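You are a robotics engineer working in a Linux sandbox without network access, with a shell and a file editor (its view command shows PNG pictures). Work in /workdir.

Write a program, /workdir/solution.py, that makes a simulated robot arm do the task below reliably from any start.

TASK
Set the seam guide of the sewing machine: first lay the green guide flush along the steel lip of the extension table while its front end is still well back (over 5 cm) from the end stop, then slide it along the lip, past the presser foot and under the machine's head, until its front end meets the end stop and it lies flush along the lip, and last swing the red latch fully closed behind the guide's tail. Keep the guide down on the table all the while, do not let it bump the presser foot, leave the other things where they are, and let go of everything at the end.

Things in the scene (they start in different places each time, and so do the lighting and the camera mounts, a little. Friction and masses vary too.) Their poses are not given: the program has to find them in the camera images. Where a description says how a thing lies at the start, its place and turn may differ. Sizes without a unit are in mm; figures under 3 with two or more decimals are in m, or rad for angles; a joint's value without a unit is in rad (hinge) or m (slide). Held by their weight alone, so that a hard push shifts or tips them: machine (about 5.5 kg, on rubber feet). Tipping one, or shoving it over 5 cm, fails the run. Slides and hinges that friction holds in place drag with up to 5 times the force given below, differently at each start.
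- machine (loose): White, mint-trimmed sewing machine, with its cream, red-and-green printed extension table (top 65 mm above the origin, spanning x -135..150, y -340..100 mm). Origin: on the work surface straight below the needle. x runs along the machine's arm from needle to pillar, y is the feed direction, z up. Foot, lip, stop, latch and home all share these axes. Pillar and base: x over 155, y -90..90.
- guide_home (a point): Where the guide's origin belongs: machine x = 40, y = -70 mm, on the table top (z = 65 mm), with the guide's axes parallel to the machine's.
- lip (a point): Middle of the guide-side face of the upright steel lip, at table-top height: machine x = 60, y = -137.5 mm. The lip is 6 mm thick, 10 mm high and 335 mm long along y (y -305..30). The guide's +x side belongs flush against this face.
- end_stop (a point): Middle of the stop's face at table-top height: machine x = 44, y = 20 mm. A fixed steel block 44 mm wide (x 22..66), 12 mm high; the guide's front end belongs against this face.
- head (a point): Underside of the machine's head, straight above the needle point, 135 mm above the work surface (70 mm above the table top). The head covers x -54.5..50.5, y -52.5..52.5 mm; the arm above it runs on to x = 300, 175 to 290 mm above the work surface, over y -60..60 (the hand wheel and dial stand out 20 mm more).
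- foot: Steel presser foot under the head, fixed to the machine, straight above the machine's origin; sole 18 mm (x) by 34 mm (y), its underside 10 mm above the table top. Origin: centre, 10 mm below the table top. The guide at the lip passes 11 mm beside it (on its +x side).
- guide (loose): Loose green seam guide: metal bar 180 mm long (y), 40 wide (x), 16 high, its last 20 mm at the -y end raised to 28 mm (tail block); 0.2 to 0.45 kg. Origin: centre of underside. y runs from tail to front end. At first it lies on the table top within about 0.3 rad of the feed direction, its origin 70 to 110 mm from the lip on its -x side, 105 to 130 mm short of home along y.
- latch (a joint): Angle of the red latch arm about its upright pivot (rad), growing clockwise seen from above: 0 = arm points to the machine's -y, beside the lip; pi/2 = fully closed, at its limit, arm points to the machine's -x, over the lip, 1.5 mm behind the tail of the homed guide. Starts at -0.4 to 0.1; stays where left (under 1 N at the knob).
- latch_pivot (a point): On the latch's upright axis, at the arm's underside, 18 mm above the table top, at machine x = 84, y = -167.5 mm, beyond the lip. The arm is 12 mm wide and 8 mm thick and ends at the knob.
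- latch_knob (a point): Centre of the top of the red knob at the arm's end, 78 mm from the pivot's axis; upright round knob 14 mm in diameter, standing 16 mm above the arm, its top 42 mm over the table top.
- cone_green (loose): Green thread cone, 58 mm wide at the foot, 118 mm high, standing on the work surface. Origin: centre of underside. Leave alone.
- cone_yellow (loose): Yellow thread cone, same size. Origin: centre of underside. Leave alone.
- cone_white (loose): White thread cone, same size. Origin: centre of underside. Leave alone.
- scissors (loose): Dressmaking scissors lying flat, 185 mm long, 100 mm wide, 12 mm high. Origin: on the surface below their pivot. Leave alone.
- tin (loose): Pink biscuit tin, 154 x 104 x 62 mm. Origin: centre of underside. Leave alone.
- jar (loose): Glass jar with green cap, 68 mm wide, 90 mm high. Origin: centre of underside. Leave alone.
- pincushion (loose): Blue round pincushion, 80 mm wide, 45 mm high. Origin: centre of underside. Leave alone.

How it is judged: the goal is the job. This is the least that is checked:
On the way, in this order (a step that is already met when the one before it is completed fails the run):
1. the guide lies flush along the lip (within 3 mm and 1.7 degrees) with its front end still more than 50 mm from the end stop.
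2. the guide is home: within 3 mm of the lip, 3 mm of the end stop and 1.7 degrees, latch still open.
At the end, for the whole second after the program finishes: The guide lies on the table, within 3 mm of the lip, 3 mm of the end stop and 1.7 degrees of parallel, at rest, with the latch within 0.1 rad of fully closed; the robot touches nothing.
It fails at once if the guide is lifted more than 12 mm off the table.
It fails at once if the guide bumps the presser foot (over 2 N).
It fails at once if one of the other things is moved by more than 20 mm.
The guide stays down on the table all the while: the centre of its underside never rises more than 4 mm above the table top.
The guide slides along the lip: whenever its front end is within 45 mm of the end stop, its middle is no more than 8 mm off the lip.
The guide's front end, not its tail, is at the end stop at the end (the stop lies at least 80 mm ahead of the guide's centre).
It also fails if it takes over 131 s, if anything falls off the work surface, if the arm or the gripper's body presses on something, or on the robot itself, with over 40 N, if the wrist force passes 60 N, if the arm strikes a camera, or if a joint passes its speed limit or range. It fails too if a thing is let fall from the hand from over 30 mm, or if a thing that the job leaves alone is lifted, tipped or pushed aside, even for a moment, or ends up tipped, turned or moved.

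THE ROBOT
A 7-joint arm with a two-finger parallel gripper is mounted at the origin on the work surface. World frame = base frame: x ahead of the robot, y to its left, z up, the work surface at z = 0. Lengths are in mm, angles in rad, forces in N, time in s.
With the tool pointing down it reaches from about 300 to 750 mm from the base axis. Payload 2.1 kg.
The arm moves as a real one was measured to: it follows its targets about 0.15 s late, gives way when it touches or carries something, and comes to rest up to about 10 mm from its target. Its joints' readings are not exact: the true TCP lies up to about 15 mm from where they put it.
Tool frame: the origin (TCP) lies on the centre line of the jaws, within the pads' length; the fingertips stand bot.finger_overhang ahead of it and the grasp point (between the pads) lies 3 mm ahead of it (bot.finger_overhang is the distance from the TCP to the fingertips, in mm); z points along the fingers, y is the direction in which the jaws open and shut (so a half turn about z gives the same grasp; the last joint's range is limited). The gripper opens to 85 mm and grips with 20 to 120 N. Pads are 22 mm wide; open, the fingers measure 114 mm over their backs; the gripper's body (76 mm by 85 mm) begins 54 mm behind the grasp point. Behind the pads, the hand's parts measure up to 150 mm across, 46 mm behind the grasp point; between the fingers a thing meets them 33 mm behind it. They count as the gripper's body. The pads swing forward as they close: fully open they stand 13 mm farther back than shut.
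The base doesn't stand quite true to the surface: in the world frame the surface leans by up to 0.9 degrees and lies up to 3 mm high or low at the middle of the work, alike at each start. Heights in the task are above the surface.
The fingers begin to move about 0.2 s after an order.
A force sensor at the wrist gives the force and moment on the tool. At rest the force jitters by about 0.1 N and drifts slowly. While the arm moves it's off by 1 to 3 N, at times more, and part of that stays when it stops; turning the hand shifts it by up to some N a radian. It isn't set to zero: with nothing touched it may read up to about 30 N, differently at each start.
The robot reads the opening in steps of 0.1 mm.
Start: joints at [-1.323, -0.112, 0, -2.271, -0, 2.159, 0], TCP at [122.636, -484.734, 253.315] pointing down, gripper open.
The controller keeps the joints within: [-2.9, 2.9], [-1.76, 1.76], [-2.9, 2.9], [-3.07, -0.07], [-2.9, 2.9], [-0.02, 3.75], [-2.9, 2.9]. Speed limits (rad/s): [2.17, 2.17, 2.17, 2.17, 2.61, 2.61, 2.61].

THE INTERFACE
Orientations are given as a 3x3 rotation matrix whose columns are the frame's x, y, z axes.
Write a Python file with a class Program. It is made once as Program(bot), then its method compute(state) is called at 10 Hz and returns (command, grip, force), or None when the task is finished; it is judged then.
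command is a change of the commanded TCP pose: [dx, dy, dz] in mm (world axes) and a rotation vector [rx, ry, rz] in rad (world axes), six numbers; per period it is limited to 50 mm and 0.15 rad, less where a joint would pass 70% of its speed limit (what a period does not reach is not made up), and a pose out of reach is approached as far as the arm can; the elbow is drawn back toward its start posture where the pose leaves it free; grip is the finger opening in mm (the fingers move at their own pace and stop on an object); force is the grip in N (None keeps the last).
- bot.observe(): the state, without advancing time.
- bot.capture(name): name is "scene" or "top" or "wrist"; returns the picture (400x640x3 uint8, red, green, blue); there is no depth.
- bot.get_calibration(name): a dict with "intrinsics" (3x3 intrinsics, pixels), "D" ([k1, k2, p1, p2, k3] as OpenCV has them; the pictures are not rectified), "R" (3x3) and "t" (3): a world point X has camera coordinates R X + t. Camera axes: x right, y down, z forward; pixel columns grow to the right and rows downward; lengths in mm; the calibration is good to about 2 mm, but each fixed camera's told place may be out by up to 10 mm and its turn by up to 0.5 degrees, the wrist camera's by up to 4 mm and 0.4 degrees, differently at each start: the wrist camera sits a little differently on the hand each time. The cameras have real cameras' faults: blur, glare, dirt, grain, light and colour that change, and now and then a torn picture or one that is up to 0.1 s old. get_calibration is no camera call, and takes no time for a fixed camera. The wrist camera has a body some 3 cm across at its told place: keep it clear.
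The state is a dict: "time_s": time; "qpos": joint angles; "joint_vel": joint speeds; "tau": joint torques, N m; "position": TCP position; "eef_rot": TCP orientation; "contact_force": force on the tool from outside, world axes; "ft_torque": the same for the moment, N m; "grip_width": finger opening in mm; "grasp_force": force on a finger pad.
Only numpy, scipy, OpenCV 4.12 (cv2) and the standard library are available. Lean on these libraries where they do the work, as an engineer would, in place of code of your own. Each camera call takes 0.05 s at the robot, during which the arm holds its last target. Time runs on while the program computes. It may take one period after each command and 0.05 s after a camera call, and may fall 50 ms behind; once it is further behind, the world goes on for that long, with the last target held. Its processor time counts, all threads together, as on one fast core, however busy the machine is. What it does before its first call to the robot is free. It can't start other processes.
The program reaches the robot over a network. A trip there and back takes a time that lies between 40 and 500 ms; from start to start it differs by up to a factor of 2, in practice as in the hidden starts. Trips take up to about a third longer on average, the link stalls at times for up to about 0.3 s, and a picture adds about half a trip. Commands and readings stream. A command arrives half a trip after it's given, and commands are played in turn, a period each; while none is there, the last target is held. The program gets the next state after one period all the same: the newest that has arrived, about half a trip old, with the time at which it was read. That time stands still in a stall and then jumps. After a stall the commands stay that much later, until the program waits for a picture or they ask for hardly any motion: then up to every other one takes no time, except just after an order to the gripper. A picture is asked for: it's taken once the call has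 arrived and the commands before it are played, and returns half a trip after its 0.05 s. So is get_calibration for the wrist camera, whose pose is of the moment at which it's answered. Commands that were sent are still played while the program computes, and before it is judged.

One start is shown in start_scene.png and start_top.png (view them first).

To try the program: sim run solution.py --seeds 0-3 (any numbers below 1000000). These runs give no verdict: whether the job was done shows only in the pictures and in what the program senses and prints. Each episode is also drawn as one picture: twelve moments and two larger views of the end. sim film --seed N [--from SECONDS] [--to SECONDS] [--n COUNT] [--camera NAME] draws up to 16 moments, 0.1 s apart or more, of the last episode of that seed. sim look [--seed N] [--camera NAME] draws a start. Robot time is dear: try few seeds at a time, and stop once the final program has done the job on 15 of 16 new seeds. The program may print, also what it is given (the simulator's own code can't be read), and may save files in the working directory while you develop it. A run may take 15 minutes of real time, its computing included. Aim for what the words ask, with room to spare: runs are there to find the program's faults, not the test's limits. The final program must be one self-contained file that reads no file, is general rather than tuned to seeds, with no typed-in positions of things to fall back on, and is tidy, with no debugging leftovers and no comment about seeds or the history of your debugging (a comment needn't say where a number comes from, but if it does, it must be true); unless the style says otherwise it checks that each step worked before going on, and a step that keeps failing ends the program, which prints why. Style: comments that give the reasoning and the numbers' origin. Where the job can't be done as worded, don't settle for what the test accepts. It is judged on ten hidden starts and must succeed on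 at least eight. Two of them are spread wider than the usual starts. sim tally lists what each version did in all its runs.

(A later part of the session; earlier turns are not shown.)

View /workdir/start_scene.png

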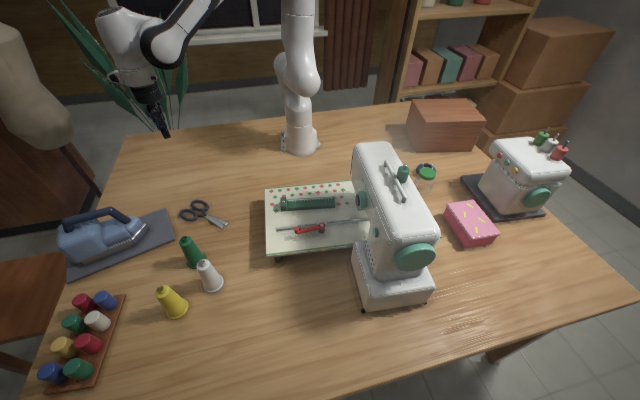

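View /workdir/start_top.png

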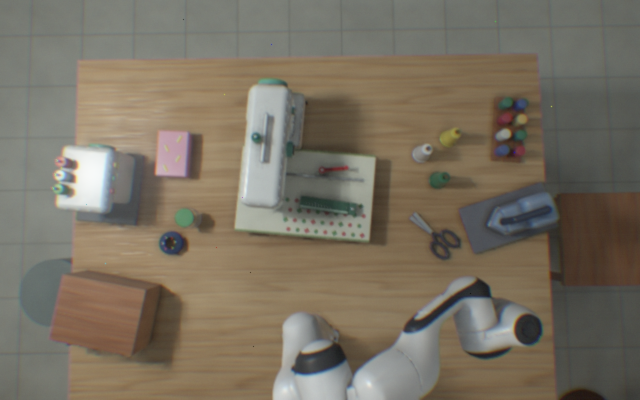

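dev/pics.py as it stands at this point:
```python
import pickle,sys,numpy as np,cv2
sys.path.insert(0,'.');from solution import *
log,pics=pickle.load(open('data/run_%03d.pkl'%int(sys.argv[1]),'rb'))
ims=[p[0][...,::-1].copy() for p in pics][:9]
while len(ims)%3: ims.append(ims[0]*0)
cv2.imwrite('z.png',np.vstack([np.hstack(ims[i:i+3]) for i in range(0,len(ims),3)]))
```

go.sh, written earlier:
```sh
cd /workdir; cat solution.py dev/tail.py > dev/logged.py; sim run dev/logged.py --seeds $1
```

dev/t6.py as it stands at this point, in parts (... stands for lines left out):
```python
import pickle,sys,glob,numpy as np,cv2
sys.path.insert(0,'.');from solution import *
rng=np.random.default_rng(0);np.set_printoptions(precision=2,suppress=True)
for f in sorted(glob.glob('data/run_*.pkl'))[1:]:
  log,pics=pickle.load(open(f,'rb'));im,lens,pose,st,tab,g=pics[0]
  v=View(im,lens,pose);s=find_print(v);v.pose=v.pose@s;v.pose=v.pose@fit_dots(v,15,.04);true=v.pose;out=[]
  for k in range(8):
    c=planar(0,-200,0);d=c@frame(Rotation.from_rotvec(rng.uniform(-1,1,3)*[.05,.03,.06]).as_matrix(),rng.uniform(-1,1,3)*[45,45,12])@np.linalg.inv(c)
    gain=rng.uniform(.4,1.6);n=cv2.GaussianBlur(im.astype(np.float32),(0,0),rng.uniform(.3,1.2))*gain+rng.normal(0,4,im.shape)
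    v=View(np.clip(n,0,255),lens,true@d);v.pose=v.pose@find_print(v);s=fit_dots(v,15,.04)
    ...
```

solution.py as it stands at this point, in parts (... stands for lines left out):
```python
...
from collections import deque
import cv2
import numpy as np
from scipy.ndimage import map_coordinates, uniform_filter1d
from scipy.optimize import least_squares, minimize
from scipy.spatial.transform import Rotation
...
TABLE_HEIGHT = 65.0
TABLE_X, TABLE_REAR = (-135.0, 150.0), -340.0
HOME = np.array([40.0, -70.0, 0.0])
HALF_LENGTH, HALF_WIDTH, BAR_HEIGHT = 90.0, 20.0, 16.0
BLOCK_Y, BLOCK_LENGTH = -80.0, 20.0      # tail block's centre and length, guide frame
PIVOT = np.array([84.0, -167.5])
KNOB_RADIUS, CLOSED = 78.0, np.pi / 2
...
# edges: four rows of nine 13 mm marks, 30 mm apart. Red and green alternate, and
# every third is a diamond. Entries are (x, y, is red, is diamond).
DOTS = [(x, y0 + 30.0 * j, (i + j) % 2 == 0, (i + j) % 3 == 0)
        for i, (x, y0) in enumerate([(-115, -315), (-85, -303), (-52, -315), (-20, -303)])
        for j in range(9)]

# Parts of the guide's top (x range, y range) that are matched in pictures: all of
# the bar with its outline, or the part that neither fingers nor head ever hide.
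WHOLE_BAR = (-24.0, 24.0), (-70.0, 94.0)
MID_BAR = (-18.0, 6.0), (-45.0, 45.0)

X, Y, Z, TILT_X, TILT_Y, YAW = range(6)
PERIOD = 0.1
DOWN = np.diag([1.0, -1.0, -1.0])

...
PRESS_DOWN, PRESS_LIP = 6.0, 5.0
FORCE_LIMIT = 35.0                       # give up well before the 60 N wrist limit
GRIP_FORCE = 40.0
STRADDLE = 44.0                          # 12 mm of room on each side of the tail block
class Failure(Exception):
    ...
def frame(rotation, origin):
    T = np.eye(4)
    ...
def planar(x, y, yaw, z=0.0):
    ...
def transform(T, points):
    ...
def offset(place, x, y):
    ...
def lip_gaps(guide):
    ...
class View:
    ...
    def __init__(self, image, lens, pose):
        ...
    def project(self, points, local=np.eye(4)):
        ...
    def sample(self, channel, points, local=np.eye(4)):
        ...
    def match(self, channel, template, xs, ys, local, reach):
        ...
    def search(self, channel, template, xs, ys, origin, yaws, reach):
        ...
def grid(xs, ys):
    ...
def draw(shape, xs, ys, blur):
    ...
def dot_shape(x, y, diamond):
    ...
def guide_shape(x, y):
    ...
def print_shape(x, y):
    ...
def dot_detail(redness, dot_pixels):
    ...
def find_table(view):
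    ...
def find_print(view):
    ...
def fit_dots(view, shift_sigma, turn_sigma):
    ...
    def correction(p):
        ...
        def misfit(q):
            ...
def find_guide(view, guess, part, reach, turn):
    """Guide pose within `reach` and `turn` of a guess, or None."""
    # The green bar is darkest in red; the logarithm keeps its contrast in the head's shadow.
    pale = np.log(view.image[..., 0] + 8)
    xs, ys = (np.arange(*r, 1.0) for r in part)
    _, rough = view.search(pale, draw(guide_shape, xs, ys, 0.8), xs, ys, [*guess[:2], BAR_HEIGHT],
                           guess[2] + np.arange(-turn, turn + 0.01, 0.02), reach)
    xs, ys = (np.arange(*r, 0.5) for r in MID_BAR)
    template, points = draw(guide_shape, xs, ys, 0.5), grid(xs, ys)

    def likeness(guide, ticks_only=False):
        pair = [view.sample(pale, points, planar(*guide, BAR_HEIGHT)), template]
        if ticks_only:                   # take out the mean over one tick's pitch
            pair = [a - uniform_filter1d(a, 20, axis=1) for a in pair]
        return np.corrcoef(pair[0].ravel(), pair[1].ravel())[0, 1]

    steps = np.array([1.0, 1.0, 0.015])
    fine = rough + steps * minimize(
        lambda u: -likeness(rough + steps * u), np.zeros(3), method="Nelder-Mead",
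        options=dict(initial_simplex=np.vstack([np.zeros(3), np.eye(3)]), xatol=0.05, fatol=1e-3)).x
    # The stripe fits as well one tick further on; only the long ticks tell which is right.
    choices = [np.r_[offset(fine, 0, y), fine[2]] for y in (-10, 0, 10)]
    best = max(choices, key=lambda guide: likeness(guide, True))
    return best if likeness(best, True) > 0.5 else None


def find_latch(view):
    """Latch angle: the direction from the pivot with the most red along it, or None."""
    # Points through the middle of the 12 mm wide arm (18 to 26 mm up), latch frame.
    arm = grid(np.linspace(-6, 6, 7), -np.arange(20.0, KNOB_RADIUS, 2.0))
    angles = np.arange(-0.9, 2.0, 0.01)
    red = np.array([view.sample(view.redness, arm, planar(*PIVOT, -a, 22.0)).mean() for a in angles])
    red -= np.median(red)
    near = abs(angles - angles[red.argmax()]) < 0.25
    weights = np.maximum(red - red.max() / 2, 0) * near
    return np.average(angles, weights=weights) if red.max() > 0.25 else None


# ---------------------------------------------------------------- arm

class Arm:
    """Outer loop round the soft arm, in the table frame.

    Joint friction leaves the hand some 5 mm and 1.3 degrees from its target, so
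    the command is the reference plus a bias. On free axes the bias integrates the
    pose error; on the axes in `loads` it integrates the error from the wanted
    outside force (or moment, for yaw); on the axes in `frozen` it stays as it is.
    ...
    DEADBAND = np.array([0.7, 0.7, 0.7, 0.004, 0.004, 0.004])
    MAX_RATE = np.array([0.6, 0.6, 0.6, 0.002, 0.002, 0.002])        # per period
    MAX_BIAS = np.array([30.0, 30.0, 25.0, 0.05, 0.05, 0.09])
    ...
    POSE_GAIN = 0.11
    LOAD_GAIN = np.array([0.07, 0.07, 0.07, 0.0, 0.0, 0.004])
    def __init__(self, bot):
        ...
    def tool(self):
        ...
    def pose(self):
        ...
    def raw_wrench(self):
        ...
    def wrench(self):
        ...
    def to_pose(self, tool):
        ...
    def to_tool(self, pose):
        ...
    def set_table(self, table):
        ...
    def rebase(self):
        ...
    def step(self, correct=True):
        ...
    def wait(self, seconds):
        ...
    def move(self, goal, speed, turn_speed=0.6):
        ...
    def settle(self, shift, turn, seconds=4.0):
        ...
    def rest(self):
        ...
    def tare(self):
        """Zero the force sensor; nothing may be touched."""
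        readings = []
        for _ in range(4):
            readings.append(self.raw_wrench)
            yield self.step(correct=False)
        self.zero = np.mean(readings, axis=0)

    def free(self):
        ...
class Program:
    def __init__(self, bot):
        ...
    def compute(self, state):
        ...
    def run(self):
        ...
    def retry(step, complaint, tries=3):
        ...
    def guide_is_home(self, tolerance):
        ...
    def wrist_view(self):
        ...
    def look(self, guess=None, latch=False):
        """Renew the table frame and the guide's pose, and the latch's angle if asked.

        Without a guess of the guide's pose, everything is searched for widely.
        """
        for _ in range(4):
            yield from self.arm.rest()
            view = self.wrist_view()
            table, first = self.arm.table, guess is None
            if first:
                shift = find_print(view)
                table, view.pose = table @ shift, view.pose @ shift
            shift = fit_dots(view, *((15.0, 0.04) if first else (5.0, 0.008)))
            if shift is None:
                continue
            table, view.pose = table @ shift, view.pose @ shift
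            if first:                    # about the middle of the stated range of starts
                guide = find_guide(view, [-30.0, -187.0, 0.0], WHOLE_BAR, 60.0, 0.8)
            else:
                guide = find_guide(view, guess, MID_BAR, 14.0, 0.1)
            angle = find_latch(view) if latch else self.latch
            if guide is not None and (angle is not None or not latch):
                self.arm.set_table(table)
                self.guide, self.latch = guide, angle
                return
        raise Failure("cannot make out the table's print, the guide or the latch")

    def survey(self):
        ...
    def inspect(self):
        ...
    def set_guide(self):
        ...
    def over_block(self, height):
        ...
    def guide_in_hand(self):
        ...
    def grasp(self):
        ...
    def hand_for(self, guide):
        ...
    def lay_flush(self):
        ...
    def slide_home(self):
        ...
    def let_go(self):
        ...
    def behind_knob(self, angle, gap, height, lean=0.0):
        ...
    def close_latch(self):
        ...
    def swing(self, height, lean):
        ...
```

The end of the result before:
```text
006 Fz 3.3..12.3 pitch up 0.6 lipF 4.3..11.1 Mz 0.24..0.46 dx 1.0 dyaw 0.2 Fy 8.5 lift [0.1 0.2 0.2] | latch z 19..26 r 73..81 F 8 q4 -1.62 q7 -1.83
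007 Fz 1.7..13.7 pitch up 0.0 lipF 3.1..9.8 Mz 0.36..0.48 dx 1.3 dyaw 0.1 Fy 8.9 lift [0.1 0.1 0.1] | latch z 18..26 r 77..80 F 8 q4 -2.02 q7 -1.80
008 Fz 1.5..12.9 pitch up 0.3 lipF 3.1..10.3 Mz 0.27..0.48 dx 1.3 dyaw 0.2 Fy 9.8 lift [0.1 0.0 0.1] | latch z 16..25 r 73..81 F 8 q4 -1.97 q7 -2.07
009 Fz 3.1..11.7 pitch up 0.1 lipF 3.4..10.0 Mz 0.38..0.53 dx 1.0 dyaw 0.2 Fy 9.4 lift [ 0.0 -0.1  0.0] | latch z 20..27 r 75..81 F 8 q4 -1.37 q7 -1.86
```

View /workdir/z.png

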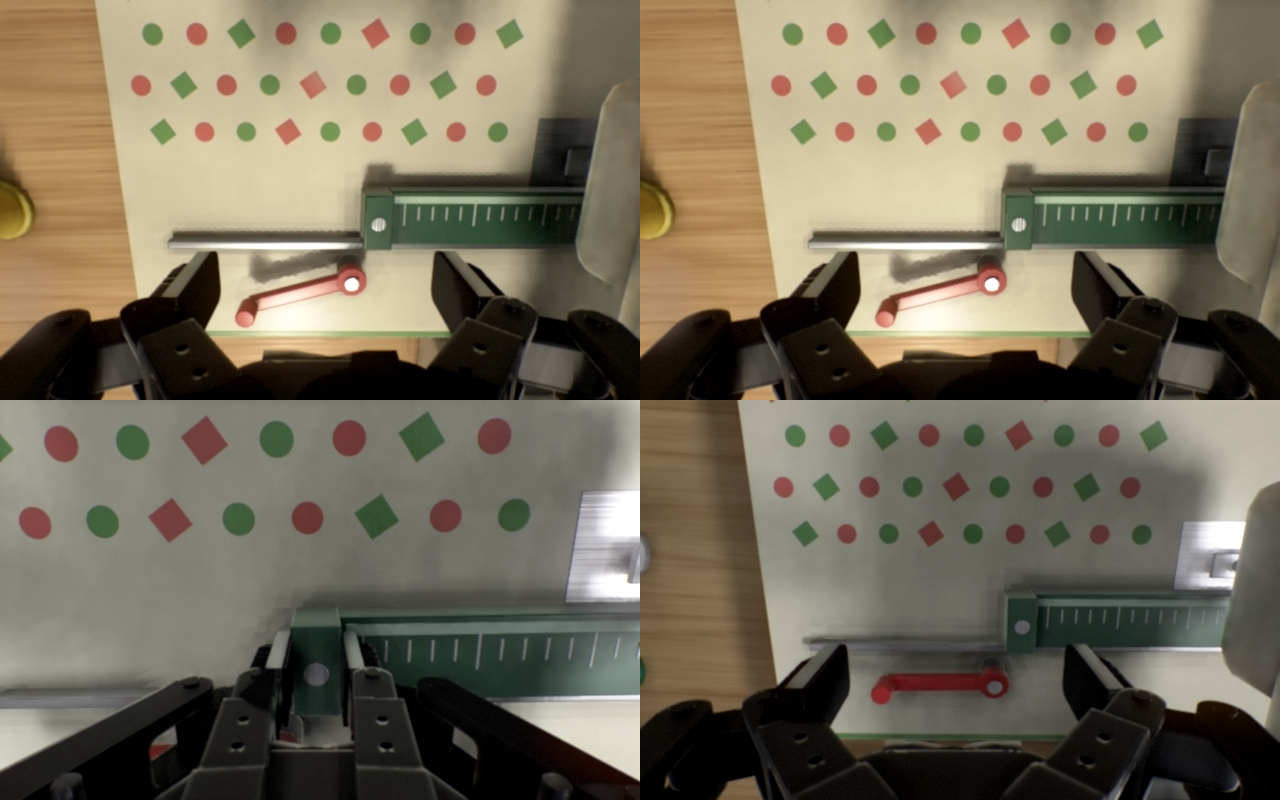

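```bash
cd /workdir; python3 - <<'E'
s=open('solution.py').read()
def rep(a,b):
    global s
    assert s.count(a)==1,a
    s=s.replace(a,b)
rep('''    def likeness(guide, ticks_only=False):
        pair = [view.sample(pale, points, planar(*guide, BAR_HEIGHT)), template]
        if ticks_only:                   # take out the mean over one tick's pitch
            pair = [a - uniform_filter1d(a, 20, axis=1) for a in pair]
''','''    def likeness(guide, tick_rows=None):
        pair = [view.sample(pale, points, planar(*guide, BAR_HEIGHT)), template]
        if tick_rows is not None:        # ticks alone: take out the mean over their pitch
            pair = [(a - uniform_filter1d(a, 20, axis=1))[tick_rows] for a in pair]
''')
rep('''    # The stripe fits as well one tick further on; only the long ticks tell which is right.''','''    # The fit is as good one tick further on; only the long ticks' ends tell which is right.''')
rep('''likeness(guide, True))
    return best if likeness(best, True) > 0.5 else None''','''likeness(guide, xs > 1.5))
    return best if likeness(best, xs > -11) > 0.5 else None''')
a=s.index('def find_latch');b=s.index('# ---------------------------------------------------------------- arm')
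s=s[:a]+'''def find_latch(view):
    """Latch angle: the direction from the pivot in which a red bar lies, or None."""
    angles, radii = np.arange(-0.8, 1.9, 0.01), np.arange(20.0, KNOB_RADIUS + 5, 2.0)

    def redness(across):                 # along lines at the arm's middle height
        points = grid(np.array(across, float), -radii)
        return np.array([view.sample(view.redness, points, planar(*PIVOT, -a, 22.0)).mean() for a in angles])

    # Glare can pale the 12 mm wide arm a lot, but it stays redder than both its flanks.
    contrast = redness([-6, -4, -2, 0, 2, 4, 6]) - np.maximum(redness([-14, -12]), redness([12, 14]))
    near = abs(angles - angles[contrast.argmax()]) < 0.25
    weights = np.maximum(contrast - contrast.max() / 2, 0) * near
    return np.average(angles, weights=weights) if contrast.max() > 0.08 else None


'''+s[b:]
rep('''        for _ in range(4):
            yield from self.arm.rest()
''','''        for attempt in range(4):
            if attempt and self.arm.opening > 0:
                # Glare and dirt move with the viewpoint, and an open hand is free to shift.
                yield from self.arm.move(self.arm.ref + [-12, -12, 10, 0, 0, 0], 40.0)
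            yield from self.arm.rest()
''')
open('solution.py','w').write(s)
E
cat > dev/t9.py <<'E'
import pickle,sys,glob,numpy as np,cv2
sys.path.insert(0,'.');import solution as S;from solution import *
import re
src=open('solution.py').read().replace("    return best if likeness(best, xs > -11)","    print('%.2f[%.2f/%.2f]'%(likeness(best,xs>-11),*sorted([likeness(g,xs>1.5) for g in choices])[:0:-1]),end='')\n    return best if likeness(best, xs > -11)").replace("    return np.average(angles","    print(' L%.2f/%.2f'%(contrast.max(),contrast[~near].max()),end='')\n    return np.average(angles")
exec(src)
for f in sorted(glob.glob('data/run_*.pkl'))[1:]:
  log,pics=pickle.load(open(f,'rb'));print(f[-7:-4],end=' ')
  for k,p in enumerate(pics):
    v=View(*p[:3]);g=p[5] if len(p)>5 else HOME
    if k==0: v.pose=v.pose@find_print(v)
    v.pose=v.pose@fit_dots(v,*((15,.04) if k==0 else (5,.008)))
    G=find_guide(v,g+[3,-6,.02],MID_BAR,14,.1)
    if abs(G-g).max()>.5: print('BAD',G-g,end='')
    if p[3]['grip_width']>80: print('=%.2f'%find_latch(v),end='')
    print(' | ',end='')
  print()
E
python3 dev/t9.py; python3 dev/t6.py
```

```text
001 0.96[0.94/0.07] L0.85/0.00=-0.13 | 0.99[0.96/0.06] | 0.99[0.97/0.04] | 0.99[0.97/0.04] | 0.94[0.80/0.05] | 0.91[0.83/0.08] L0.90/0.01=-0.14 | 0.91[0.81/0.09] L0.92/0.01=1.58 | 
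002 0.95[0.93/0.09] L0.74/0.00=0.05 | 0.98[0.97/0.04] | 0.99[0.98/0.04] | 0.98[0.96/0.05] | 0.98[0.96/0.06] | 0.94[0.91/0.09] L0.76/-0.00=0.06 | 0.93[0.91/0.10] L0.58/0.00=1.57 | 
003 0.95[0.92/0.06] L0.59/0.00=-0.18 | 0.91[0.92/0.07] | 0.88[0.88/0.04] | 0.88[0.87/0.04] | 0.87[0.82/0.06] | 0.84[0.09/0.06]BAD [ 1.51306272e-02 -9.96284008e+00 -3.65322596e-04] L0.64/0.00=-0.18 | 0.83[0.06/0.05]BAD [-4.70053980e-04 -9.94847225e+00  5.56718578e-04] L0.61/0.00=1.57 | 
004 0.95[0.93/0.08] L0.76/0.00=-0.06 | 0.98[0.96/0.04] | 0.99[0.97/0.03] | 0.99[0.97/0.03] | 0.98[0.95/0.03] | 0.93[0.90/0.11] L0.83/0.00=-0.07 | 0.93[0.88/0.12] L0.93/0.00=1.58 | 
005 0.95[0.94/0.08] L0.57/0.00=-0.41 | 0.95[0.89/0.02] | 0.91[0.85/0.03] | 0.99[0.97/0.05] | 0.90[0.85/0.05] | 0.94[0.89/0.05] L0.60/0.00=-0.40 | 0.94[0.90/0.10] L0.57/0.00=1.58 | 
006 0.93[0.90/0.06] L0.84/-0.00=-0.04 | 0.88[0.52/0.02] | 0.84[0.72/0.00] | 0.93[0.88/0.03] | 0.91[0.77/0.01] | 0.85[0.03/0.03]BAD [-1.60403232e-02 -9.90636106e+00  5.85665907e-04] L0.90/-0.00=-0.03 | 0.84[0.05/0.04]BAD [-1.36323459e-02 -9.91586175e+00 -5.05809126e-04] L0.88/0.00=1.58 | 
007 0.95[0.94/0.06] L0.76/0.00=-0.13 | 0.98[0.88/0.04] | 0.98[0.97/0.03] | 0.99[0.98/0.04] | 0.96[0.88/0.05] | 0.93[0.87/0.13] L0.84/0.00=-0.12 | 0.93[0.87/0.06] L0.82/0.00=1.58 | 
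008 0.95[0.93/0.08] L0.68/0.00=-0.14 | 0.98[0.95/0.07] | 0.98[0.96/0.04] | 0.99[0.96/0.03] | 0.96[0.89/0.06] | 0.95[0.91/0.07] L0.67/0.00=-0.13 | 0.95[0.91/0.09] L0.60/0.00=1.58 | 
009 0.95[0.94/0.06] L0.32/0.00=-0.28 | 0.99[0.97/0.04] | 0.99[0.98/0.03] | 0.97[0.96/0.03] | 0.97[0.96/0.01] | 0.87[0.10/0.06]BAD [ 5.98311447e-02 -1.00941401e+01  1.13820466e-03] L0.27/0.00=-0.28 | 0.86[0.05/0.04]BAD [ 4.17060745e-03 -1.99664339e+01 -6.54412750e-04] L0.27/0.01=-0.28 | 0.87[0.16/0.05]BAD [-1.64779379e-02 -9.94705711e+00  2.41960469e-04] L0.65/0.00=1.58 | 
data/run_001.pkl ['0.1/-0.14', '0.1/-0.14', '0.2/-0.14', '0.1/-0.13', '0.1/-0.14', '0.1/-0.14', '0.0/-0.14', '0.1/-0.13']
data/run_002.pkl ['0.1/0.05', '0.1/0.05', '0.1/0.05', '0.1/0.05', '0.0/0.05', '0.1/0.05', '0.1/0.05', '0.1/0.05']
data/run_003.pkl ['0.1/-0.19', '0.1/-0.18', '0.1/-0.18', '0.0/-0.18', '0.0/-0.18', '0.0/-0.18', '0.0/-0.19', '0.1/-0.18']
data/run_004.pkl ['0.1/-0.07', '0.2/-0.07', '0.1/-0.07', '0.2/-0.07', '0.2/-0.06', '0.1/-0.07', '0.1/-0.06', '0.2/-0.07']
data/run_005.pkl ['0.3/-0.43', '0.3/-0.42', '0.1/-0.41', '0.1/-0.41', '0.1/-0.41', '0.2/-0.42', '0.0/-0.41', '0.2/-0.42']
data/run_006.pkl ['0.3/-0.04', '0.2/-0.03', '0.3/-0.04', '0.2/-0.04', '0.2/-0.03', '0.2/-0.03', '0.1/-0.04', '0.1/-0.04']
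data/run_007.pkl ['0.2/-0.13', '0.0/-0.13', '0.2/-0.12', '0.2/-0.13', '0.2/-0.13', '0.2/-0.12', '0.2/-0.12', '0.2/-0.13']
data/run_008.pkl ['0.1/-0.15', '0.1/-0.13', '0.0/-0.14', '0.2/-0.14', '0.2/-0.14', '0.1/-0.13', '0.1/-0.14', '0.1/-0.13']
data/run_009.pkl ['0.0/-0.27', '0.0/-0.29', '0.0/-0.28', '0.0/-0.28', '0.0/-0.27', '0.1/-0.27', '0.1/-0.28', '0.0/-0.28']
```

```bash
cd /workdir; python3 - <<'E'
s=open('solution.py').read()
s=s.replace("for y in (-10, 0, 10)]","for y in (-20, -10, 0, 10, 20)]").replace("return best if likeness(best, xs > -11) > 0.5 else None","return best if likeness(best, xs > -11) > 0.5 and likeness(best, xs > 1.5) > 0.25 else None").replace("The fit is as good one tick further on;","The fit is as good some ticks further on;")
open('solution.py','w').write(s)
E
sed -i 's/\[:0:-1\]/[:-3:-1]/' dev/t9.py; python3 dev/t9.py; sed -n 130,260p solution.py
```

```text
001 0.96[0.94/0.07] L0.85/0.00=-0.13 | 0.99[0.96/0.06] | 0.99[0.97/0.04] | 0.99[0.97/0.04] | 0.94[0.80/0.05] | 0.91[0.83/0.08] L0.90/0.01=-0.14 | 0.91[0.81/0.09] L0.92/0.01=1.58 | 
002 0.95[0.93/0.09] L0.74/0.00=0.05 | 0.98[0.97/0.04] | 0.99[0.98/0.04] | 0.98[0.96/0.05] | 0.98[0.96/0.06] | 0.94[0.91/0.09] L0.76/-0.00=0.06 | 0.93[0.91/0.10] L0.58/0.00=1.57 | 
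003 0.95[0.92/0.06] L0.59/0.00=-0.18 | 0.91[0.92/0.07] | 0.88[0.88/0.04] | 0.88[0.87/0.04] | 0.87[0.82/0.06] | 0.91[0.89/0.09] L0.64/0.00=-0.18 | 0.91[0.88/0.06] L0.61/0.00=1.57 | 
004 0.95[0.93/0.08] L0.76/0.00=-0.06 | 0.98[0.96/0.04] | 0.99[0.97/0.03] | 0.99[0.97/0.03] | 0.98[0.95/0.03] | 0.93[0.90/0.11] L0.83/0.00=-0.07 | 0.93[0.88/0.12] L0.93/0.00=1.58 | 
005 0.95[0.94/0.08] L0.57/0.00=-0.41 | 0.95[0.89/0.03] | 0.91[0.85/0.03] | 0.99[0.97/0.05] | 0.90[0.85/0.05] | 0.94[0.89/0.05] L0.60/0.00=-0.40 | 0.94[0.90/0.10] L0.57/0.00=1.58 | 
006 0.93[0.90/0.06] L0.84/-0.00=-0.04 | 0.88[0.52/0.02] | 0.84[0.72/0.02] | 0.93[0.88/0.03] | 0.91[0.77/0.03] | 0.88[0.78/0.03] L0.90/-0.00=-0.03 | 0.87[0.75/0.05] L0.88/0.00=1.58 | 
007 0.95[0.94/0.06] L0.76/0.00=-0.13 | 0.98[0.88/0.04] | 0.98[0.97/0.03] | 0.99[0.98/0.04] | 0.96[0.88/0.05] | 0.93[0.87/0.13] L0.84/0.00=-0.12 | 0.93[0.87/0.07] L0.82/0.00=1.58 | 
008 0.95[0.93/0.08] L0.68/0.00=-0.14 | 0.98[0.95/0.07] | 0.98[0.96/0.04] | 0.99[0.96/0.04] | 0.96[0.89/0.06] | 0.95[0.91/0.07] L0.67/0.00=-0.13 | 0.95[0.91/0.09] L0.60/0.00=1.58 | 
009 0.95[0.94/0.06] L0.32/0.00=-0.28 | 0.99[0.97/0.04] | 0.99[0.98/0.03] | 0.97[0.96/0.03] | 0.97[0.96/0.01] | 0.92[0.87/0.10] L0.27/0.00=-0.28 | 0.92[0.90/0.05] L0.27/0.01=-0.28 | 0.91[0.89/0.16] L0.65/0.00=1.58 | 


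def draw(shape, xs, ys, blur):
    """Render shape(x, y) over xs by ys, 4 times oversampled and blurred by `blur` mm."""
    step = (xs[1] - xs[0]) / 4
    fx, fy = (a[0] + step * (np.arange(4 * len(a)) - 1.5) for a in (xs, ys))
    fine = cv2.GaussianBlur(shape(fx[:, None], fy[None, :]).astype(np.float32), (0, 0), blur / step)
    return cv2.resize(fine, (len(ys), len(xs)), interpolation=cv2.INTER_AREA)


def dot_shape(x, y, diamond):
    return abs(x) + abs(y) < 9.2 if diamond else np.hypot(x, y) < 6.5


def guide_shape(x, y):
    """What is pale on and round the guide's bar, as measured in wrist pictures:
    a stripe, a tick every 10 mm of which every fifth is long, and the table."""
    stripe = (abs(x + 14) < 2.5) & (abs(y - 10) < 78)
    tick = np.round(y / 10)
    ticks = (abs(y - 10 * tick) < 0.6) & (abs(tick - 1) <= 7) & (abs(x + 4) < np.where(tick % 5 == 4, 9, 5))
    return stripe | ticks | (abs(x) > HALF_WIDTH) | (y > HALF_LENGTH)


def print_shape(x, y):
    """The print's redness: red marks stand out about twice as much as green ones."""
    return sum((1 if red else -0.5) * dot_shape(x - a, y - b, diamond) for a, b, red, diamond in DOTS)


def dot_detail(redness, dot_pixels):
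    """Redness at the scale of the dots only, so that the guide and the wood count little."""
    levels = np.clip(redness * 100 + 128, 0, 255).astype(np.uint8)
    ground = (cv2.medianBlur(levels, 2 * dot_pixels + 5).astype(np.float32) - 128) / 100
    return cv2.GaussianBlur(redness, (0, 0), dot_pixels / 6) - ground


def find_table(view):
    """Rough table frame in the world, or None.

    The table's free end is less red than the wood round it. So is the iron's mat,
    but that has no print; the two cues are matched together as two channels.
    """
    xs = np.arange(TABLE_X[0] - 25, TABLE_X[1] + 25, 5.0)
    ys = np.arange(TABLE_REAR - 25, -50, 5.0)
    outline = draw(lambda x, y: (x < TABLE_X[0]) | (x > TABLE_X[1]) | (y < TABLE_REAR), xs, ys, 2.0)
    # The weights give both cues a like share of the contrast.
    template = np.dstack([outline, 4 * draw(print_shape, xs, ys, 3.0)])
    channels = np.dstack([cv2.GaussianBlur(view.redness, (0, 0), 1.0), 3 * dot_detail(view.redness, 4)])
    # The search covers the arm's reach ahead of the base.
    score, place = view.search(channels, template, xs, ys, [525.0, 0.0, TABLE_HEIGHT],
                               np.arange(-0.6, 0.61, 0.03), 400.0)
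    return planar(*place, TABLE_HEIGHT) if score > 0.3 else None


def find_print(view):
    """Correction to a rough table frame, from the whole print at once so that no dot
    is taken for its neighbour."""
    xs, ys = np.arange(-130.0, -5, 2.0), np.arange(-335.0, -20, 2.0)
    _, place = view.search(dot_detail(view.redness, 18), draw(print_shape, xs, ys, 3.0), xs, ys,
                           np.zeros(3), np.arange(-0.09, 0.1, 0.015), 70.0)
    return planar(*place)


def fit_dots(view, shift_sigma, turn_sigma):
    """Correction to the table frame from the single dots, or None if too few agree.

    The sigmas say how far the frame may be out; they steady the fit when only a
    small patch of the print is in sight.
    """
    span = np.arange(-11, 11.1, 0.4)
    templates = [-draw(lambda x, y: dot_shape(x, y, d), span, span, 0.6) for d in (False, True)]
    blue = np.ascontiguousarray(view.image[..., 2])      # both inks are dark in blue
    size = np.array(blue.shape[::-1])
    centre = planar(-60.0, -190.0, 0.0)                  # turn about the middle of the print

    def correction(p):
        return centre @ frame(Rotation.from_rotvec(p[3:]).as_matrix(), p[:3]) @ np.linalg.inv(centre)

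    sigma = np.repeat([shift_sigma, turn_sigma], 3)
    p = np.zeros(6)
    for reach in (11.0, 3.0):
        T, points, pixels = correction(p), [], []
        for x, y, _, diamond in DOTS:
            if np.all(abs(view.project([x, y, 0.0], T) - size / 2) < size / 2):
                score, place = view.match(blue, templates[diamond], span, span, T @ planar(x, y, 0), reach)
                pixel = view.project(place)
                if score > 0.88 and np.all(abs(pixel - size / 2) < size / 2 - 14):
                    points.append([x, y, 0.0])
                    pixels.append(pixel)
        if len(points) < 4:
            return None

        def misfit(q):
            return view.project(points, correction(q)) - pixels

        p = least_squares(lambda q: np.r_[misfit(q).ravel() / 0.4, q / sigma], p,
                          loss="soft_l1", x_scale=sigma).x
    agreeing = np.linalg.norm(misfit(p), axis=1) < 1.5
    return correction(p) if agreeing.sum() >= max(4, 0.7 * len(points)) else None


def find_guide(view, guess, part, reach, turn):
    """Guide pose within `reach` and `turn` of a guess, or None."""
    # The green bar is darkest in red; the logarithm keeps its contrast in the head's shadow.
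    pale = np.log(view.image[..., 0] + 8)
    xs, ys = (np.arange(*r, 1.0) for r in part)
    _, rough = view.search(pale, draw(guide_shape, xs, ys, 0.8), xs, ys, [*guess[:2], BAR_HEIGHT],
                           guess[2] + np.arange(-turn, turn + 0.01, 0.02), reach)
    xs, ys = (np.arange(*r, 0.5) for r in MID_BAR)
    template, points = draw(guide_shape, xs, ys, 0.5), grid(xs, ys)

    def likeness(guide, tick_rows=None):
        pair = [view.sample(pale, points, planar(*guide, BAR_HEIGHT)), template]
        if tick_rows is not None:        # ticks alone: take out the mean over their pitch
            pair = [(a - uniform_filter1d(a, 20, axis=1))[tick_rows] for a in pair]
        return np.corrcoef(pair[0].ravel(), pair[1].ravel())[0, 1]

    steps = np.array([1.0, 1.0, 0.015])
    fine = rough + steps * minimize(
        lambda u: -likeness(rough + steps * u), np.zeros(3), method="Nelder-Mead",
        options=dict(initial_simplex=np.vstack([np.zeros(3), np.eye(3)]), xatol=0.05, fatol=1e-3)).x
    # The fit is as good some ticks further on; only the long ticks' ends tell which is right.
    choices = [np.r_[offset(fine, 0, y), fine[2]] for y in (-20, -10, 0, 10, 20)]
    best = max(choices, key=lambda guide: likeness(guide, xs > 1.5))
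    return best if likeness(best, xs > -11) > 0.5 and likeness(best, xs > 1.5) > 0.25 else None


def find_latch(view):
    """Latch angle: the direction from the pivot in which a red bar lies, or None."""
    angles, radii = np.arange(-0.8, 1.9, 0.01), np.arange(20.0, KNOB_RADIUS + 5, 2.0)

    def redness(across):                 # along lines at the arm's middle height
```

```bash
cd /workdir; cat solution.py dev/tail.py > dev/faulty.py; cat >> dev/faulty.py <<'E'

_Q=Program
class Program(_Q):
    n=0;m=0
    def slide_home(s):
        s.n+=1
        if s.n==1: HOME[1]-=0   # first time stop 12 mm short
        if s.n==1:
            a=s.arm;a.loads={Z:PRESS_DOWN,X:-PRESS_LIP,YAW:.4};a.frozen={Y}
            g=a.ref.copy();g[Y]=s.hand_for(HOME)[Y]-8
            yield from a.move(g,22.)
            yield from s.look(s.guide_in_hand())
        else: yield from _Q.slide_home(s)
    def swing(s,h,l):
        s.m+=1
        if s.m==1:
            a=s.arm
            yield from a.move(s.behind_knob(s.latch,16,h,l),20.)
            for an in np.arange(s.latch,.7,.025):
                a.ref=s.behind_knob(an,16,h,l);yield a.step()
            yield from a.free()
            yield from a.move(np.r_[offset(a.ref[[X,Y,YAW]],0,-14),a.ref[Z:]],25.)
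        else: yield from _Q.swing(s,h,l)
E
sim run dev/faulty.py --seeds 58 | cut -c1-120; sim run solution.py --seeds 1000-1003
```

```text
seed 58: ran (95.35 s, 2.2 s of it while the program computed)
  peaks (forces smoothed over 0.04 s; joint_speed as a share of its limit): {'wrist_N': 18.58, 'joint_speed': 0.46}
  printed:
    5.0 look x1 guide [ -16.657 -196.937   -0.017] gaps [58.2 55.1] latch -0.16 inhand [24.065 67.366  0.039] herr 0.0 t
    8.7 look x1 guide [ -16.486 -196.615   -0.018] gaps [58.1 54.9] latch -0.16 inhand [ 2.721 -1.915 -0.009] herr 0.0 t
    16.5 look x1 guide [ -12.637 -200.693   -0.008] gaps [53.4 51.9] latch -0.16 inhand [-0.027  2.344 -0.004] herr -0.2
    21.8 look x1 guide [  39.661 -201.01    -0.001] gaps [0.5 0.2] latch -0.16 inhand [ 0.443  2.186 -0.015] herr -0.2 t
    Flush: gaps to the lip [0.5 0.2] mm, 131 mm from the stop
    28.6 look x1 guide [ 40.112 -82.716  -0.001] gaps [ 0.  -0.2] latch -0.16 inhand [ 0.375  2.124 -0.016] herr -0.2 ta
    33.9 look x1 guide [ 39.955 -82.53   -0.003] gaps [ 0.4 -0.3] latch -0.15 inhand [-16.648 -26.64    0.006] herr -0.2
    38.1 look x1 guide [ 39.95 -82.43  -0.  ] gaps [0.1 0. ] latch -0.15 inhand [ 1.856  0.087 -0.014] herr -0.2 tab [46
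    45.7 look x1 guide [ 39.5   -85.21    0.004] gaps [0.2 0.8] latch -0.15 inhand [ 1.334  2.197 -0.005] herr 0.1 tab [
    48.2 look x1 guide [ 40.069 -85.127  -0.003] gaps [ 0.2 -0.3] latch -0.15 inhand [ 1.548  1.904 -0.008] herr 0.1 tab
    Flush: gaps to the lip [ 0.2 -0.3] mm, 15 mm from the stop
    53.5 look x1 guide [ 39.958 -70.069  -0.003] gaps [ 0.3 -0.2] latch -0.15 inhand [ 2.029  2.381 -0.012] herr 0.1 tab
    58.8 look x1 guide [ 40.025 -69.812  -0.001] gaps [ 0.1 -0.1] latch -0.15 inhand [-16.363 -39.475   0.003] herr 0.1 
    76.2 look x1 guide [ 39.929 -69.863  -0.   ] gaps [0.1 0.1] latch 0.65 inhand [-16.785 -43.328   0.031] herr 0.1 tab
    93.7 look x1 guide [ 39.865 -69.896  -0.001] gaps [0.2 0.1] latch 1.57 inhand [-14.882 -42.47    0.004] herr 0.1 tab
    Done: gaps to the lip [0.2 0.1] mm, -0.1 mm from the stop, latch at 1.57 rad
    /workdir/data/run_010.pkl
seed 58 drawn, picture: /workdir/pics/film_13_58.png
1 run
seed 1000: ran (63.03 s, 1.43 s of it while the program computed)
  peaks (forces smoothed over 0.04 s; joint_speed as a share of its limit): {'wrist_N': 14.84, 'joint_speed': 0.47}
  printed:
    Flush: gaps to the lip [-0.2 -0.2] mm, 126 mm from the stop
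    Done: gaps to the lip [-0.1  0.5] mm, 0.0 mm from the stop, latch at 1.58 rad
seed 1001: ran (65.37 s, 1.62 s of it while the program computed)
  peaks (forces smoothed over 0.04 s; joint_speed as a share of its limit): {'wrist_N': 16.76, 'joint_speed': 0.46}
  printed:
    Flush: gaps to the lip [-0.2 -0.1] mm, 127 mm from the stop
    Done: gaps to the lip [0.3 0.3] mm, -0.0 mm from the stop, latch at 1.58 rad
seed 1002: ran (60.88 s, 1.48 s of it while the program computed)
  peaks (forces smoothed over 0.04 s; joint_speed as a share of its limit): {'wrist_N': 16.22, 'joint_speed': 0.46}
  printed:
    Flush: gaps to the lip [-0.2  0.5] mm, 120 mm from the stop
    Done: gaps to the lip [0.1 0.6] mm, 0.1 mm from the stop, latch at 1.58 rad
seed 1003: ran (57.95 s, 1.38 s of it while the program computed)
  peaks (forces smoothed over 0.04 s; joint_speed as a share of its limit): {'wrist_N': 17.26, 'joint_speed': 0.46}
  printed:
    Flush: gaps to the lip [-0.  -0.1] mm, 115 mm from the stop
    Done: gaps to the lip [ 0.1 -0.3] mm, -0.3 mm from the stop, latch at 1.57 rad
seed 1000 drawn, picture: /workdir/pics/film_17_1000.png
seed 1001 drawn, picture: /workdir/pics/film_17_1001.png
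seed 1002 drawn, picture: /workdir/pics/film_17_1002.png
seed 1003 drawn, picture: /workdir/pics/film_17_1003.png
4 run
```

```bash
cd /workdir; sim run solution.py --seeds 1004-1009 | grep -v drawn
```

View /workdir/pics/film_17_1001.png

```text
seed 1004: ran (59.65 s, 1.6 s of it while the program computed)
  peaks (forces smoothed over 0.04 s; joint_speed as a share of its limit): {'wrist_N': 16.32, 'joint_speed': 0.45}
  printed:
    Flush: gaps to the lip [0.  0.1] mm, 112 mm from the stop
    Done: gaps to the lip [0.1 0.3] mm, 0.0 mm from the stop, latch at 1.57 rad
seed 1005: ran (16.0 s, 2.58 s of it while the program computed)
  peaks (forces smoothed over 0.04 s; joint_speed as a share of its limit): {'wrist_N': 0.73, 'joint_speed': 0.23}
  printed:
    Giving up at 12 s: cannot make out the table's print, the guide or the latch
seed 1006: ran (58.63 s, 1.49 s of it while the program computed)
  peaks (forces smoothed over 0.04 s; joint_speed as a share of its limit): {'wrist_N': 14.58, 'joint_speed': 0.46}
  printed:
    Flush: gaps to the lip [0.4 0.3] mm, 127 mm from the stop
    Done: gaps to the lip [0.2 0.4] mm, -0.4 mm from the stop, latch at 1.58 rad
seed 1007: ran (58.83 s, 1.62 s of it while the program computed)
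  peaks (forces smoothed over 0.04 s; joint_speed as a share of its limit): {'wrist_N': 15.07, 'joint_speed': 0.48}
  printed:
    Flush: gaps to the lip [0.1 0.2] mm, 111 mm from the stop
    Done: gaps to the lip [ 0.2 -0.5] mm, -0.2 mm from the stop, latch at 1.57 rad
seed 1008: ran (60.71 s, 1.52 s of it while the program computed)
  peaks (forces smoothed over 0.04 s; joint_speed as a share of its limit): {'wrist_N': 16.19, 'joint_speed': 0.44}
  printed:
    Flush: gaps to the lip [-0.1  0.6] mm, 114 mm from the stop
    Done: gaps to the lip [0.  0.1] mm, 0.0 mm from the stop, latch at 1.58 rad
seed 1009: ran (59.06 s, 1.55 s of it while the program computed)
  peaks (forces smoothed over 0.04 s; joint_speed as a share of its limit): {'wrist_N': 13.74, 'joint_speed': 0.46}
  printed:
    Flush: gaps to the lip [0.2 0.5] mm, 134 mm from the stop
    Done: gaps to the lip [0.2 0.2] mm, -0.0 mm from the stop, latch at 1.57 rad
6 run
```

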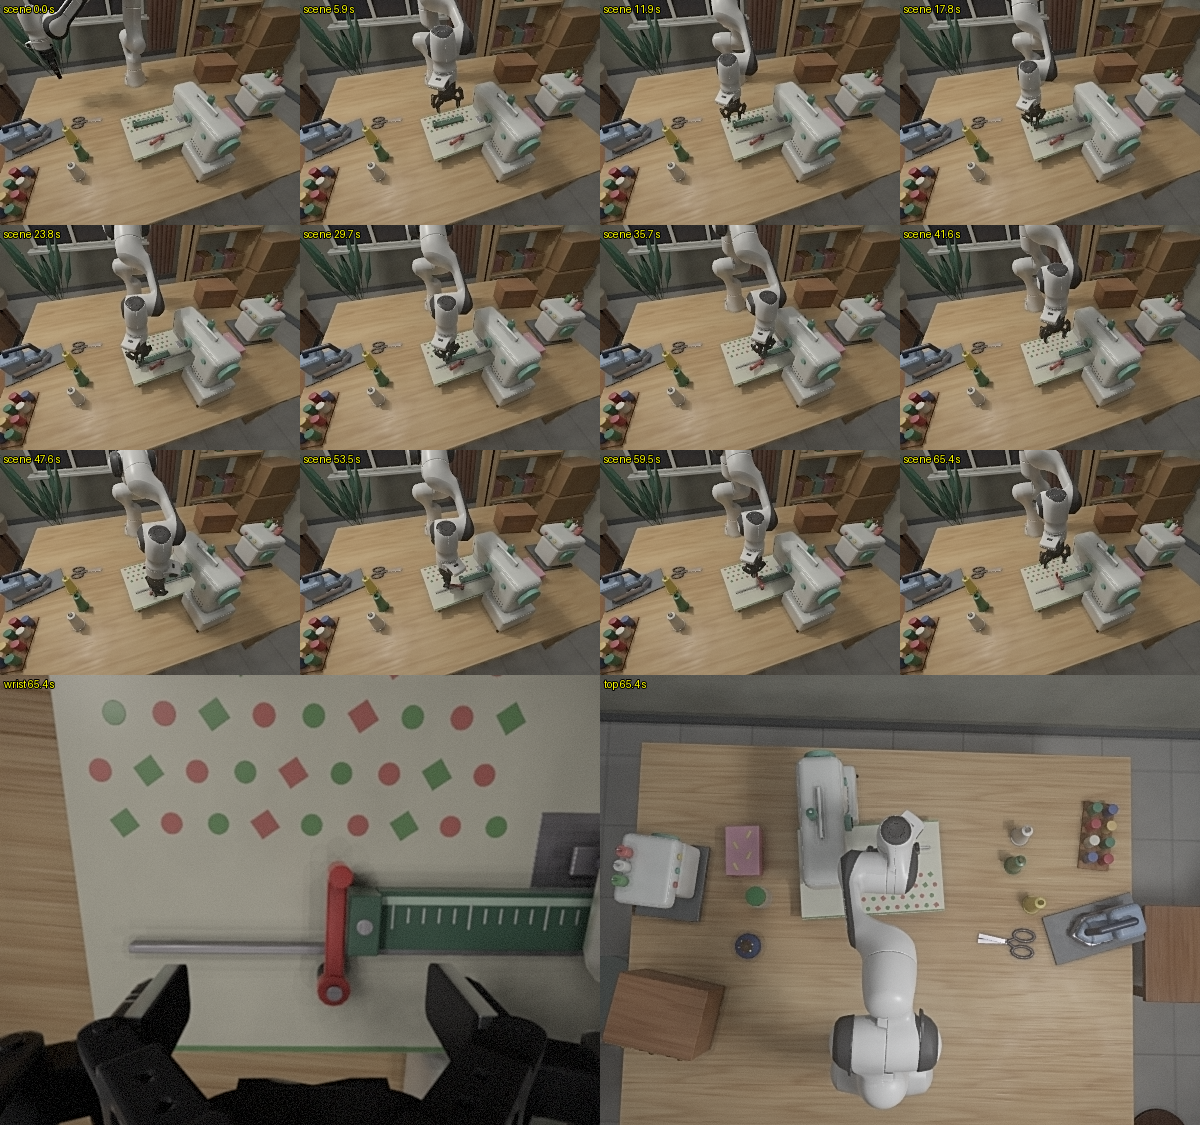

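```bash
cd /workdir; bash dev/go.sh 1005; python3 dev/pics.py 11
```

View /workdir/z.png

```text
seed 1005: ran (16.0 s, 2.58 s of it while the program computed)
  peaks (forces smoothed over 0.04 s; joint_speed as a share of its limit): {'wrist_N': 0.73, 'joint_speed': 0.23}
  printed:
    Giving up at 12 s: cannot make out the table's print, the guide or the latch
    /workdir/data/run_011.pkl
seed 1005 drawn, picture: /workdir/pics/film_24_1005.png
1 run
```

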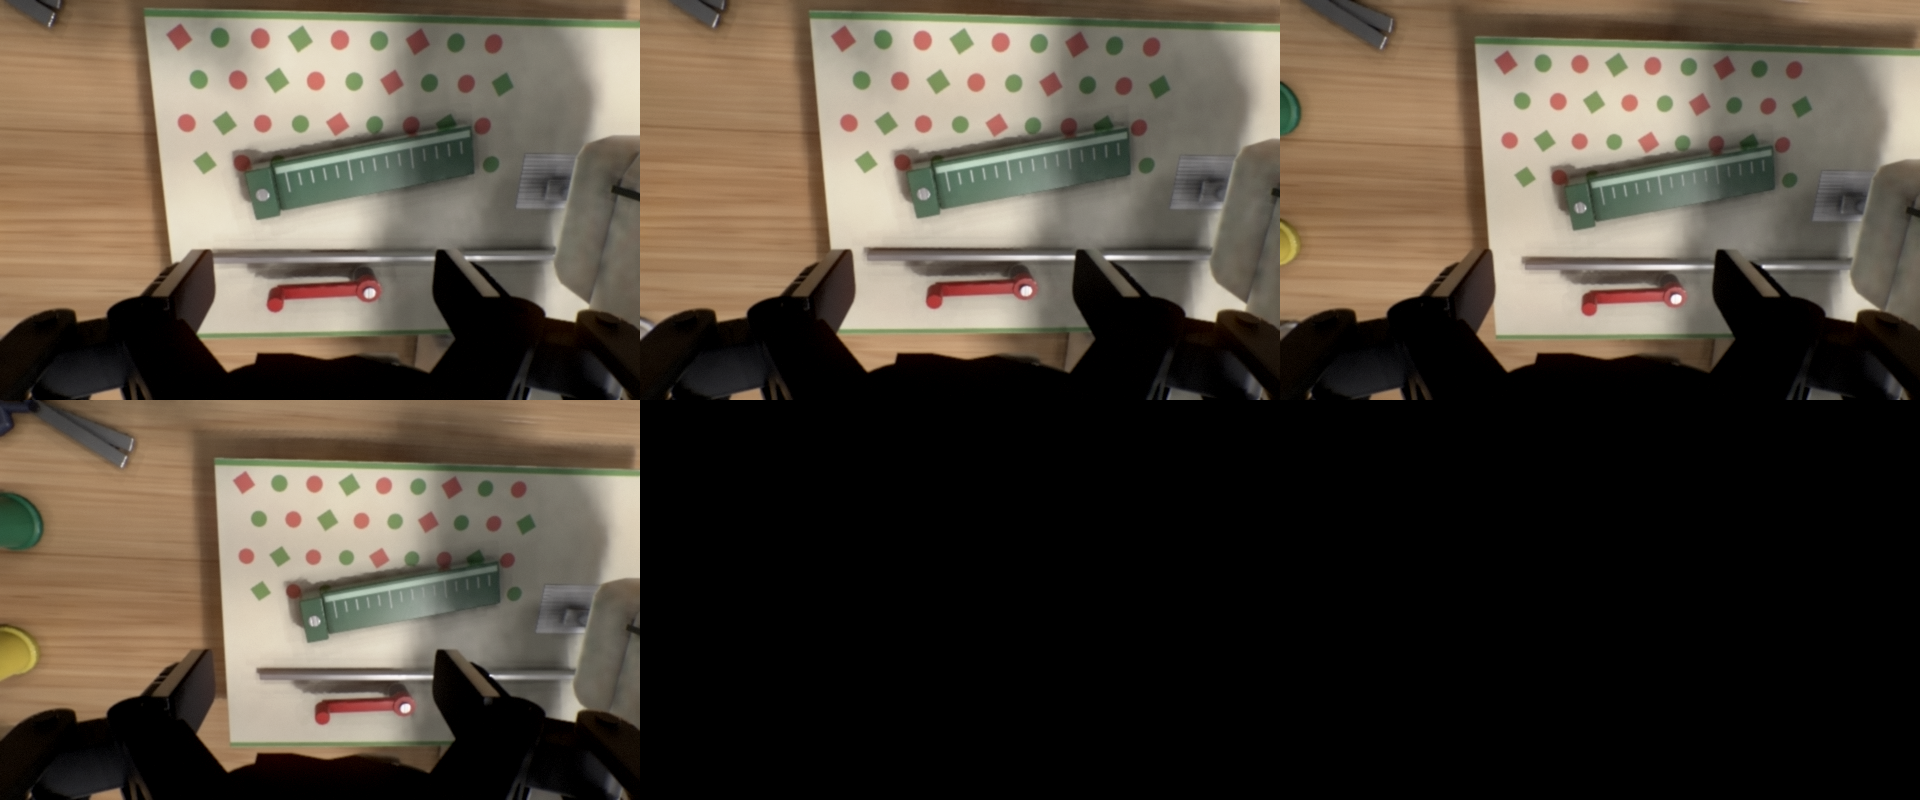

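```bash
cd /workdir; python3 - <<'E'
s=open('solution.py').read()
def rep(a,b):
    global s
    assert s.count(a)==1,a
    s=s.replace(a,b)
rep('''    # The green bar is darkest in red; the logarithm keeps its contrast in the head's shadow.
    pale = np.log(view.image[..., 0] + 8)
''','''    # The marks stand out most in red, and the logarithm keeps their contrast in shadow.
    # A top-hat 9 mm wide passes the 5 mm stripe and drops patches of glare and shade.
    width = np.linalg.norm(np.diff(view.project([[0, 0, 0], [0, 9, 0]], planar(*guess, BAR_HEIGHT)), axis=0))
    pale = cv2.morphologyEx(np.log(cv2.GaussianBlur(view.image[..., 0], (0, 0), 0.6) + 8), cv2.MORPH_TOPHAT,
                            np.ones((int(width) | 1,) * 2, np.uint8))
''')
rep('''    """What is pale on and round the guide's bar, as measured in wrist pictures:
    a stripe, a tick every 10 mm of which every fifth is long, and the table."""''','''    """The pale marks on the guide's bar, as measured in wrist pictures: a stripe,
    and a tick every 10 mm of which every fifth is long."""''')
rep("return stripe | ticks | (abs(x) > HALF_WIDTH) | (y > HALF_LENGTH)","return stripe | ticks")
rep('''# the bar with its outline, or the part that neither fingers nor head ever hide.
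WHOLE_BAR = (-24.0, 24.0), (-70.0, 94.0)''','''# the bar, or the part that neither fingers nor head hide.
WHOLE_BAR = (-20.0, 20.0), (-70.0, 90.0)''')
open('solution.py','w').write(s)
E
cat > dev/t10.py <<'E'
import pickle,sys,glob,numpy as np,cv2
sys.path.insert(0,'.');from solution import *
from multiprocessing import Pool
cv2.setNumThreads(1)
def one(f):
  rng=np.random.default_rng(1);log,pics=pickle.load(open(f,'rb'));out=[]
  for k,p in enumerate(pics):
    first=k==0 or len(pics[0])<6
    v=View(*p[:3])
    if first: v.pose=v.pose@find_print(v)
    v.pose=v.pose@fit_dots(v,*((15,.04) if first else (5,.008)))
    fg=lambda v,g:find_guide(v,[-30,-187,0],WHOLE_BAR,60,.8) if first else find_guide(v,g+rng.uniform(-1,1,3)*[7,7,.04],MID_BAR,14,.1)
    g=p[5] if len(p)>5 else (fg(v,None) if first else HOME)
    G=fg(v,g);s='None' if G is None else '%.1f'%abs((G-g)*[1,1,90]).max()
    for t in range(6):
      c=v.project([rng.uniform(-20,20),rng.uniform(-60,60),16],planar(*g));yy,xx=np.mgrid[:400,:640];sg=rng.uniform(25,70)
      im=p[0].astype(np.float32);a=rng.uniform(0,6.3)
      im*=(1-.6/(1+np.exp(-((xx-c[0]+rng.uniform(-50,50))*np.cos(a)+(yy-c[1])*np.sin(a)).clip(-200,200)/6)))[...,None]
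      im=np.sqrt(im**2+(rng.uniform(80,200)**2*np.exp(-((xx-c[0])**2+(yy-c[1])**2)/2/sg**2))[...,None])+rng.normal(0,2,im.shape)
      G=fg(View(im.clip(0,255),p[1],v.pose),g);s+='N' if G is None else '.' if abs((G-g)*[1,1,90]).max()<.8 else 'X(%.1f)'%abs((G-g)*[1,1,90]).max()
    out.append(s)
  return f[-7:-4]+' '+' '.join(out)
for r in Pool(4).map(one,sorted(glob.glob('data/run_*.pkl'))[1:]):print(r)
E
OMP_NUM_THREADS=1 OPENBLAS_NUM_THREADS=1 python3 dev/t10.py
```

```text
001 0.0...... 0.1...... 0.0...... 0.0...... 0.2N.N..N 0.4NNNNNN 0.2NNNNN.
002 0.0...... 0.1...... 0.0...... 0.0.X(0.9).... 0.0...... 0.0...... 0.1......
003 0.0...... 0.0...... 0.1...... 0.1.N.... 0.2...... 0.1...N.. 0.1......
004 0.0...... 0.0...... 0.0...... 0.0...... 0.0...... 0.0...... 0.1......
005 0.0...... 0.2...... 0.1...... 0.2...... 0.0..N... 0.1...X(30.2).. 0.0......
006 0.1...... 0.2...X(1.1).. 0.2...... 0.1.N.... 0.3...... 0.1...N.X(1.2) 0.1......
007 0.0...... 0.1...... 0.0...... 0.0...... 0.1..N... 0.4...N.N 0.2......
008 0.1...... 0.1...... 0.1...... 0.1...... 0.1..N... 0.0...N.N 0.0......
009 0.1...... 0.0...... 0.0...... 0.0...... 0.1...... 0.1...... 0.1...... 0.1.....X(0.8)
010 0.1...... 0.0...... 0.0...... 0.2...... 0.0...... 0.1...... 0.0...... 0.0...... 0.1...... 0.0...... 0.1...... 0.0...... 0.0N.....
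011 0.0...... 0.0...... 0.0...... 0.0..NX(0.8)..
```

```bash
cd /workdir; python3 - <<'E'
s=open('solution.py').read()
a='''    return best if likeness(best, xs > -11) > 0.5 and likeness(best, xs > 1.5) > 0.25 else None
'''
assert a in s
s=s.replace(a,'''    clear = likeness(best, xs > -11) > 0.5 and likeness(best, xs > 1.5) > 0.25
    return best if clear and np.linalg.norm(best[:2] - guess[:2]) < 1.3 * reach else None
''')
open('solution.py','w').write(s)
E
OMP_NUM_THREADS=1 OPENBLAS_NUM_THREADS=1 python3 dev/t10.py | grep -c -E 'None|X\([0-9]{2}'; sim run solution.py --seeds 1005,2000-2004 | grep -v -E 'drawn|printed'
```

```text
0
seed 1005: ran (57.66 s, 1.53 s of it while the program computed)
  peaks (forces smoothed over 0.04 s; joint_speed as a share of its limit): {'wrist_N': 16.34, 'joint_speed': 0.46}
    Flush: gaps to the lip [-0.2 -0.2] mm, 109 mm from the stop
    Done: gaps to the lip [-0.2 -0. ] mm, -0.0 mm from the stop, latch at 1.56 rad
seed 2000: ran (60.86 s, 1.47 s of it while the program computed)
  peaks (forces smoothed over 0.04 s; joint_speed as a share of its limit): {'wrist_N': 15.93, 'joint_speed': 0.46}
    Flush: gaps to the lip [0.3 0.5] mm, 128 mm from the stop
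    Done: gaps to the lip [0.7 0.6] mm, -0.2 mm from the stop, latch at 1.58 rad
seed 2001: ran (63.63 s, 1.48 s of it while the program computed)
  peaks (forces smoothed over 0.04 s; joint_speed as a share of its limit): {'wrist_N': 16.66, 'joint_speed': 0.44}
    Flush: gaps to the lip [ 0. -0.] mm, 125 mm from the stop
    Done: gaps to the lip [-0.2 -0.4] mm, -0.5 mm from the stop, latch at 1.57 rad
seed 2002: ran (59.54 s, 1.52 s of it while the program computed)
  peaks (forces smoothed over 0.04 s; joint_speed as a share of its limit): {'wrist_N': 16.38, 'joint_speed': 0.46}
    Flush: gaps to the lip [ 0.1 -0.5] mm, 131 mm from the stop
    Done: gaps to the lip [-0.   0.1] mm, -0.0 mm from the stop, latch at 1.57 rad
seed 2003: ran (60.27 s, 1.54 s of it while the program computed)
  peaks (forces smoothed over 0.04 s; joint_speed as a share of its limit): {'wrist_N': 16.84, 'joint_speed': 0.45}
    Flush: gaps to the lip [-0.4  0. ] mm, 131 mm from the stop
    Done: gaps to the lip [ 0.  -0.1] mm, -0.2 mm from the stop, latch at 1.57 rad
seed 2004: ran (61.68 s, 1.6 s of it while the program computed)
  peaks (forces smoothed over 0.04 s; joint_speed as a share of its limit): {'wrist_N': 17.68, 'joint_speed': 0.44}
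    Flush: gaps to the lip [-0.   0.5] mm, 134 mm from the stop
    Done: gaps to the lip [0.6 0.2] mm, -0.2 mm from the stop, latch at 1.58 rad
6 run
```

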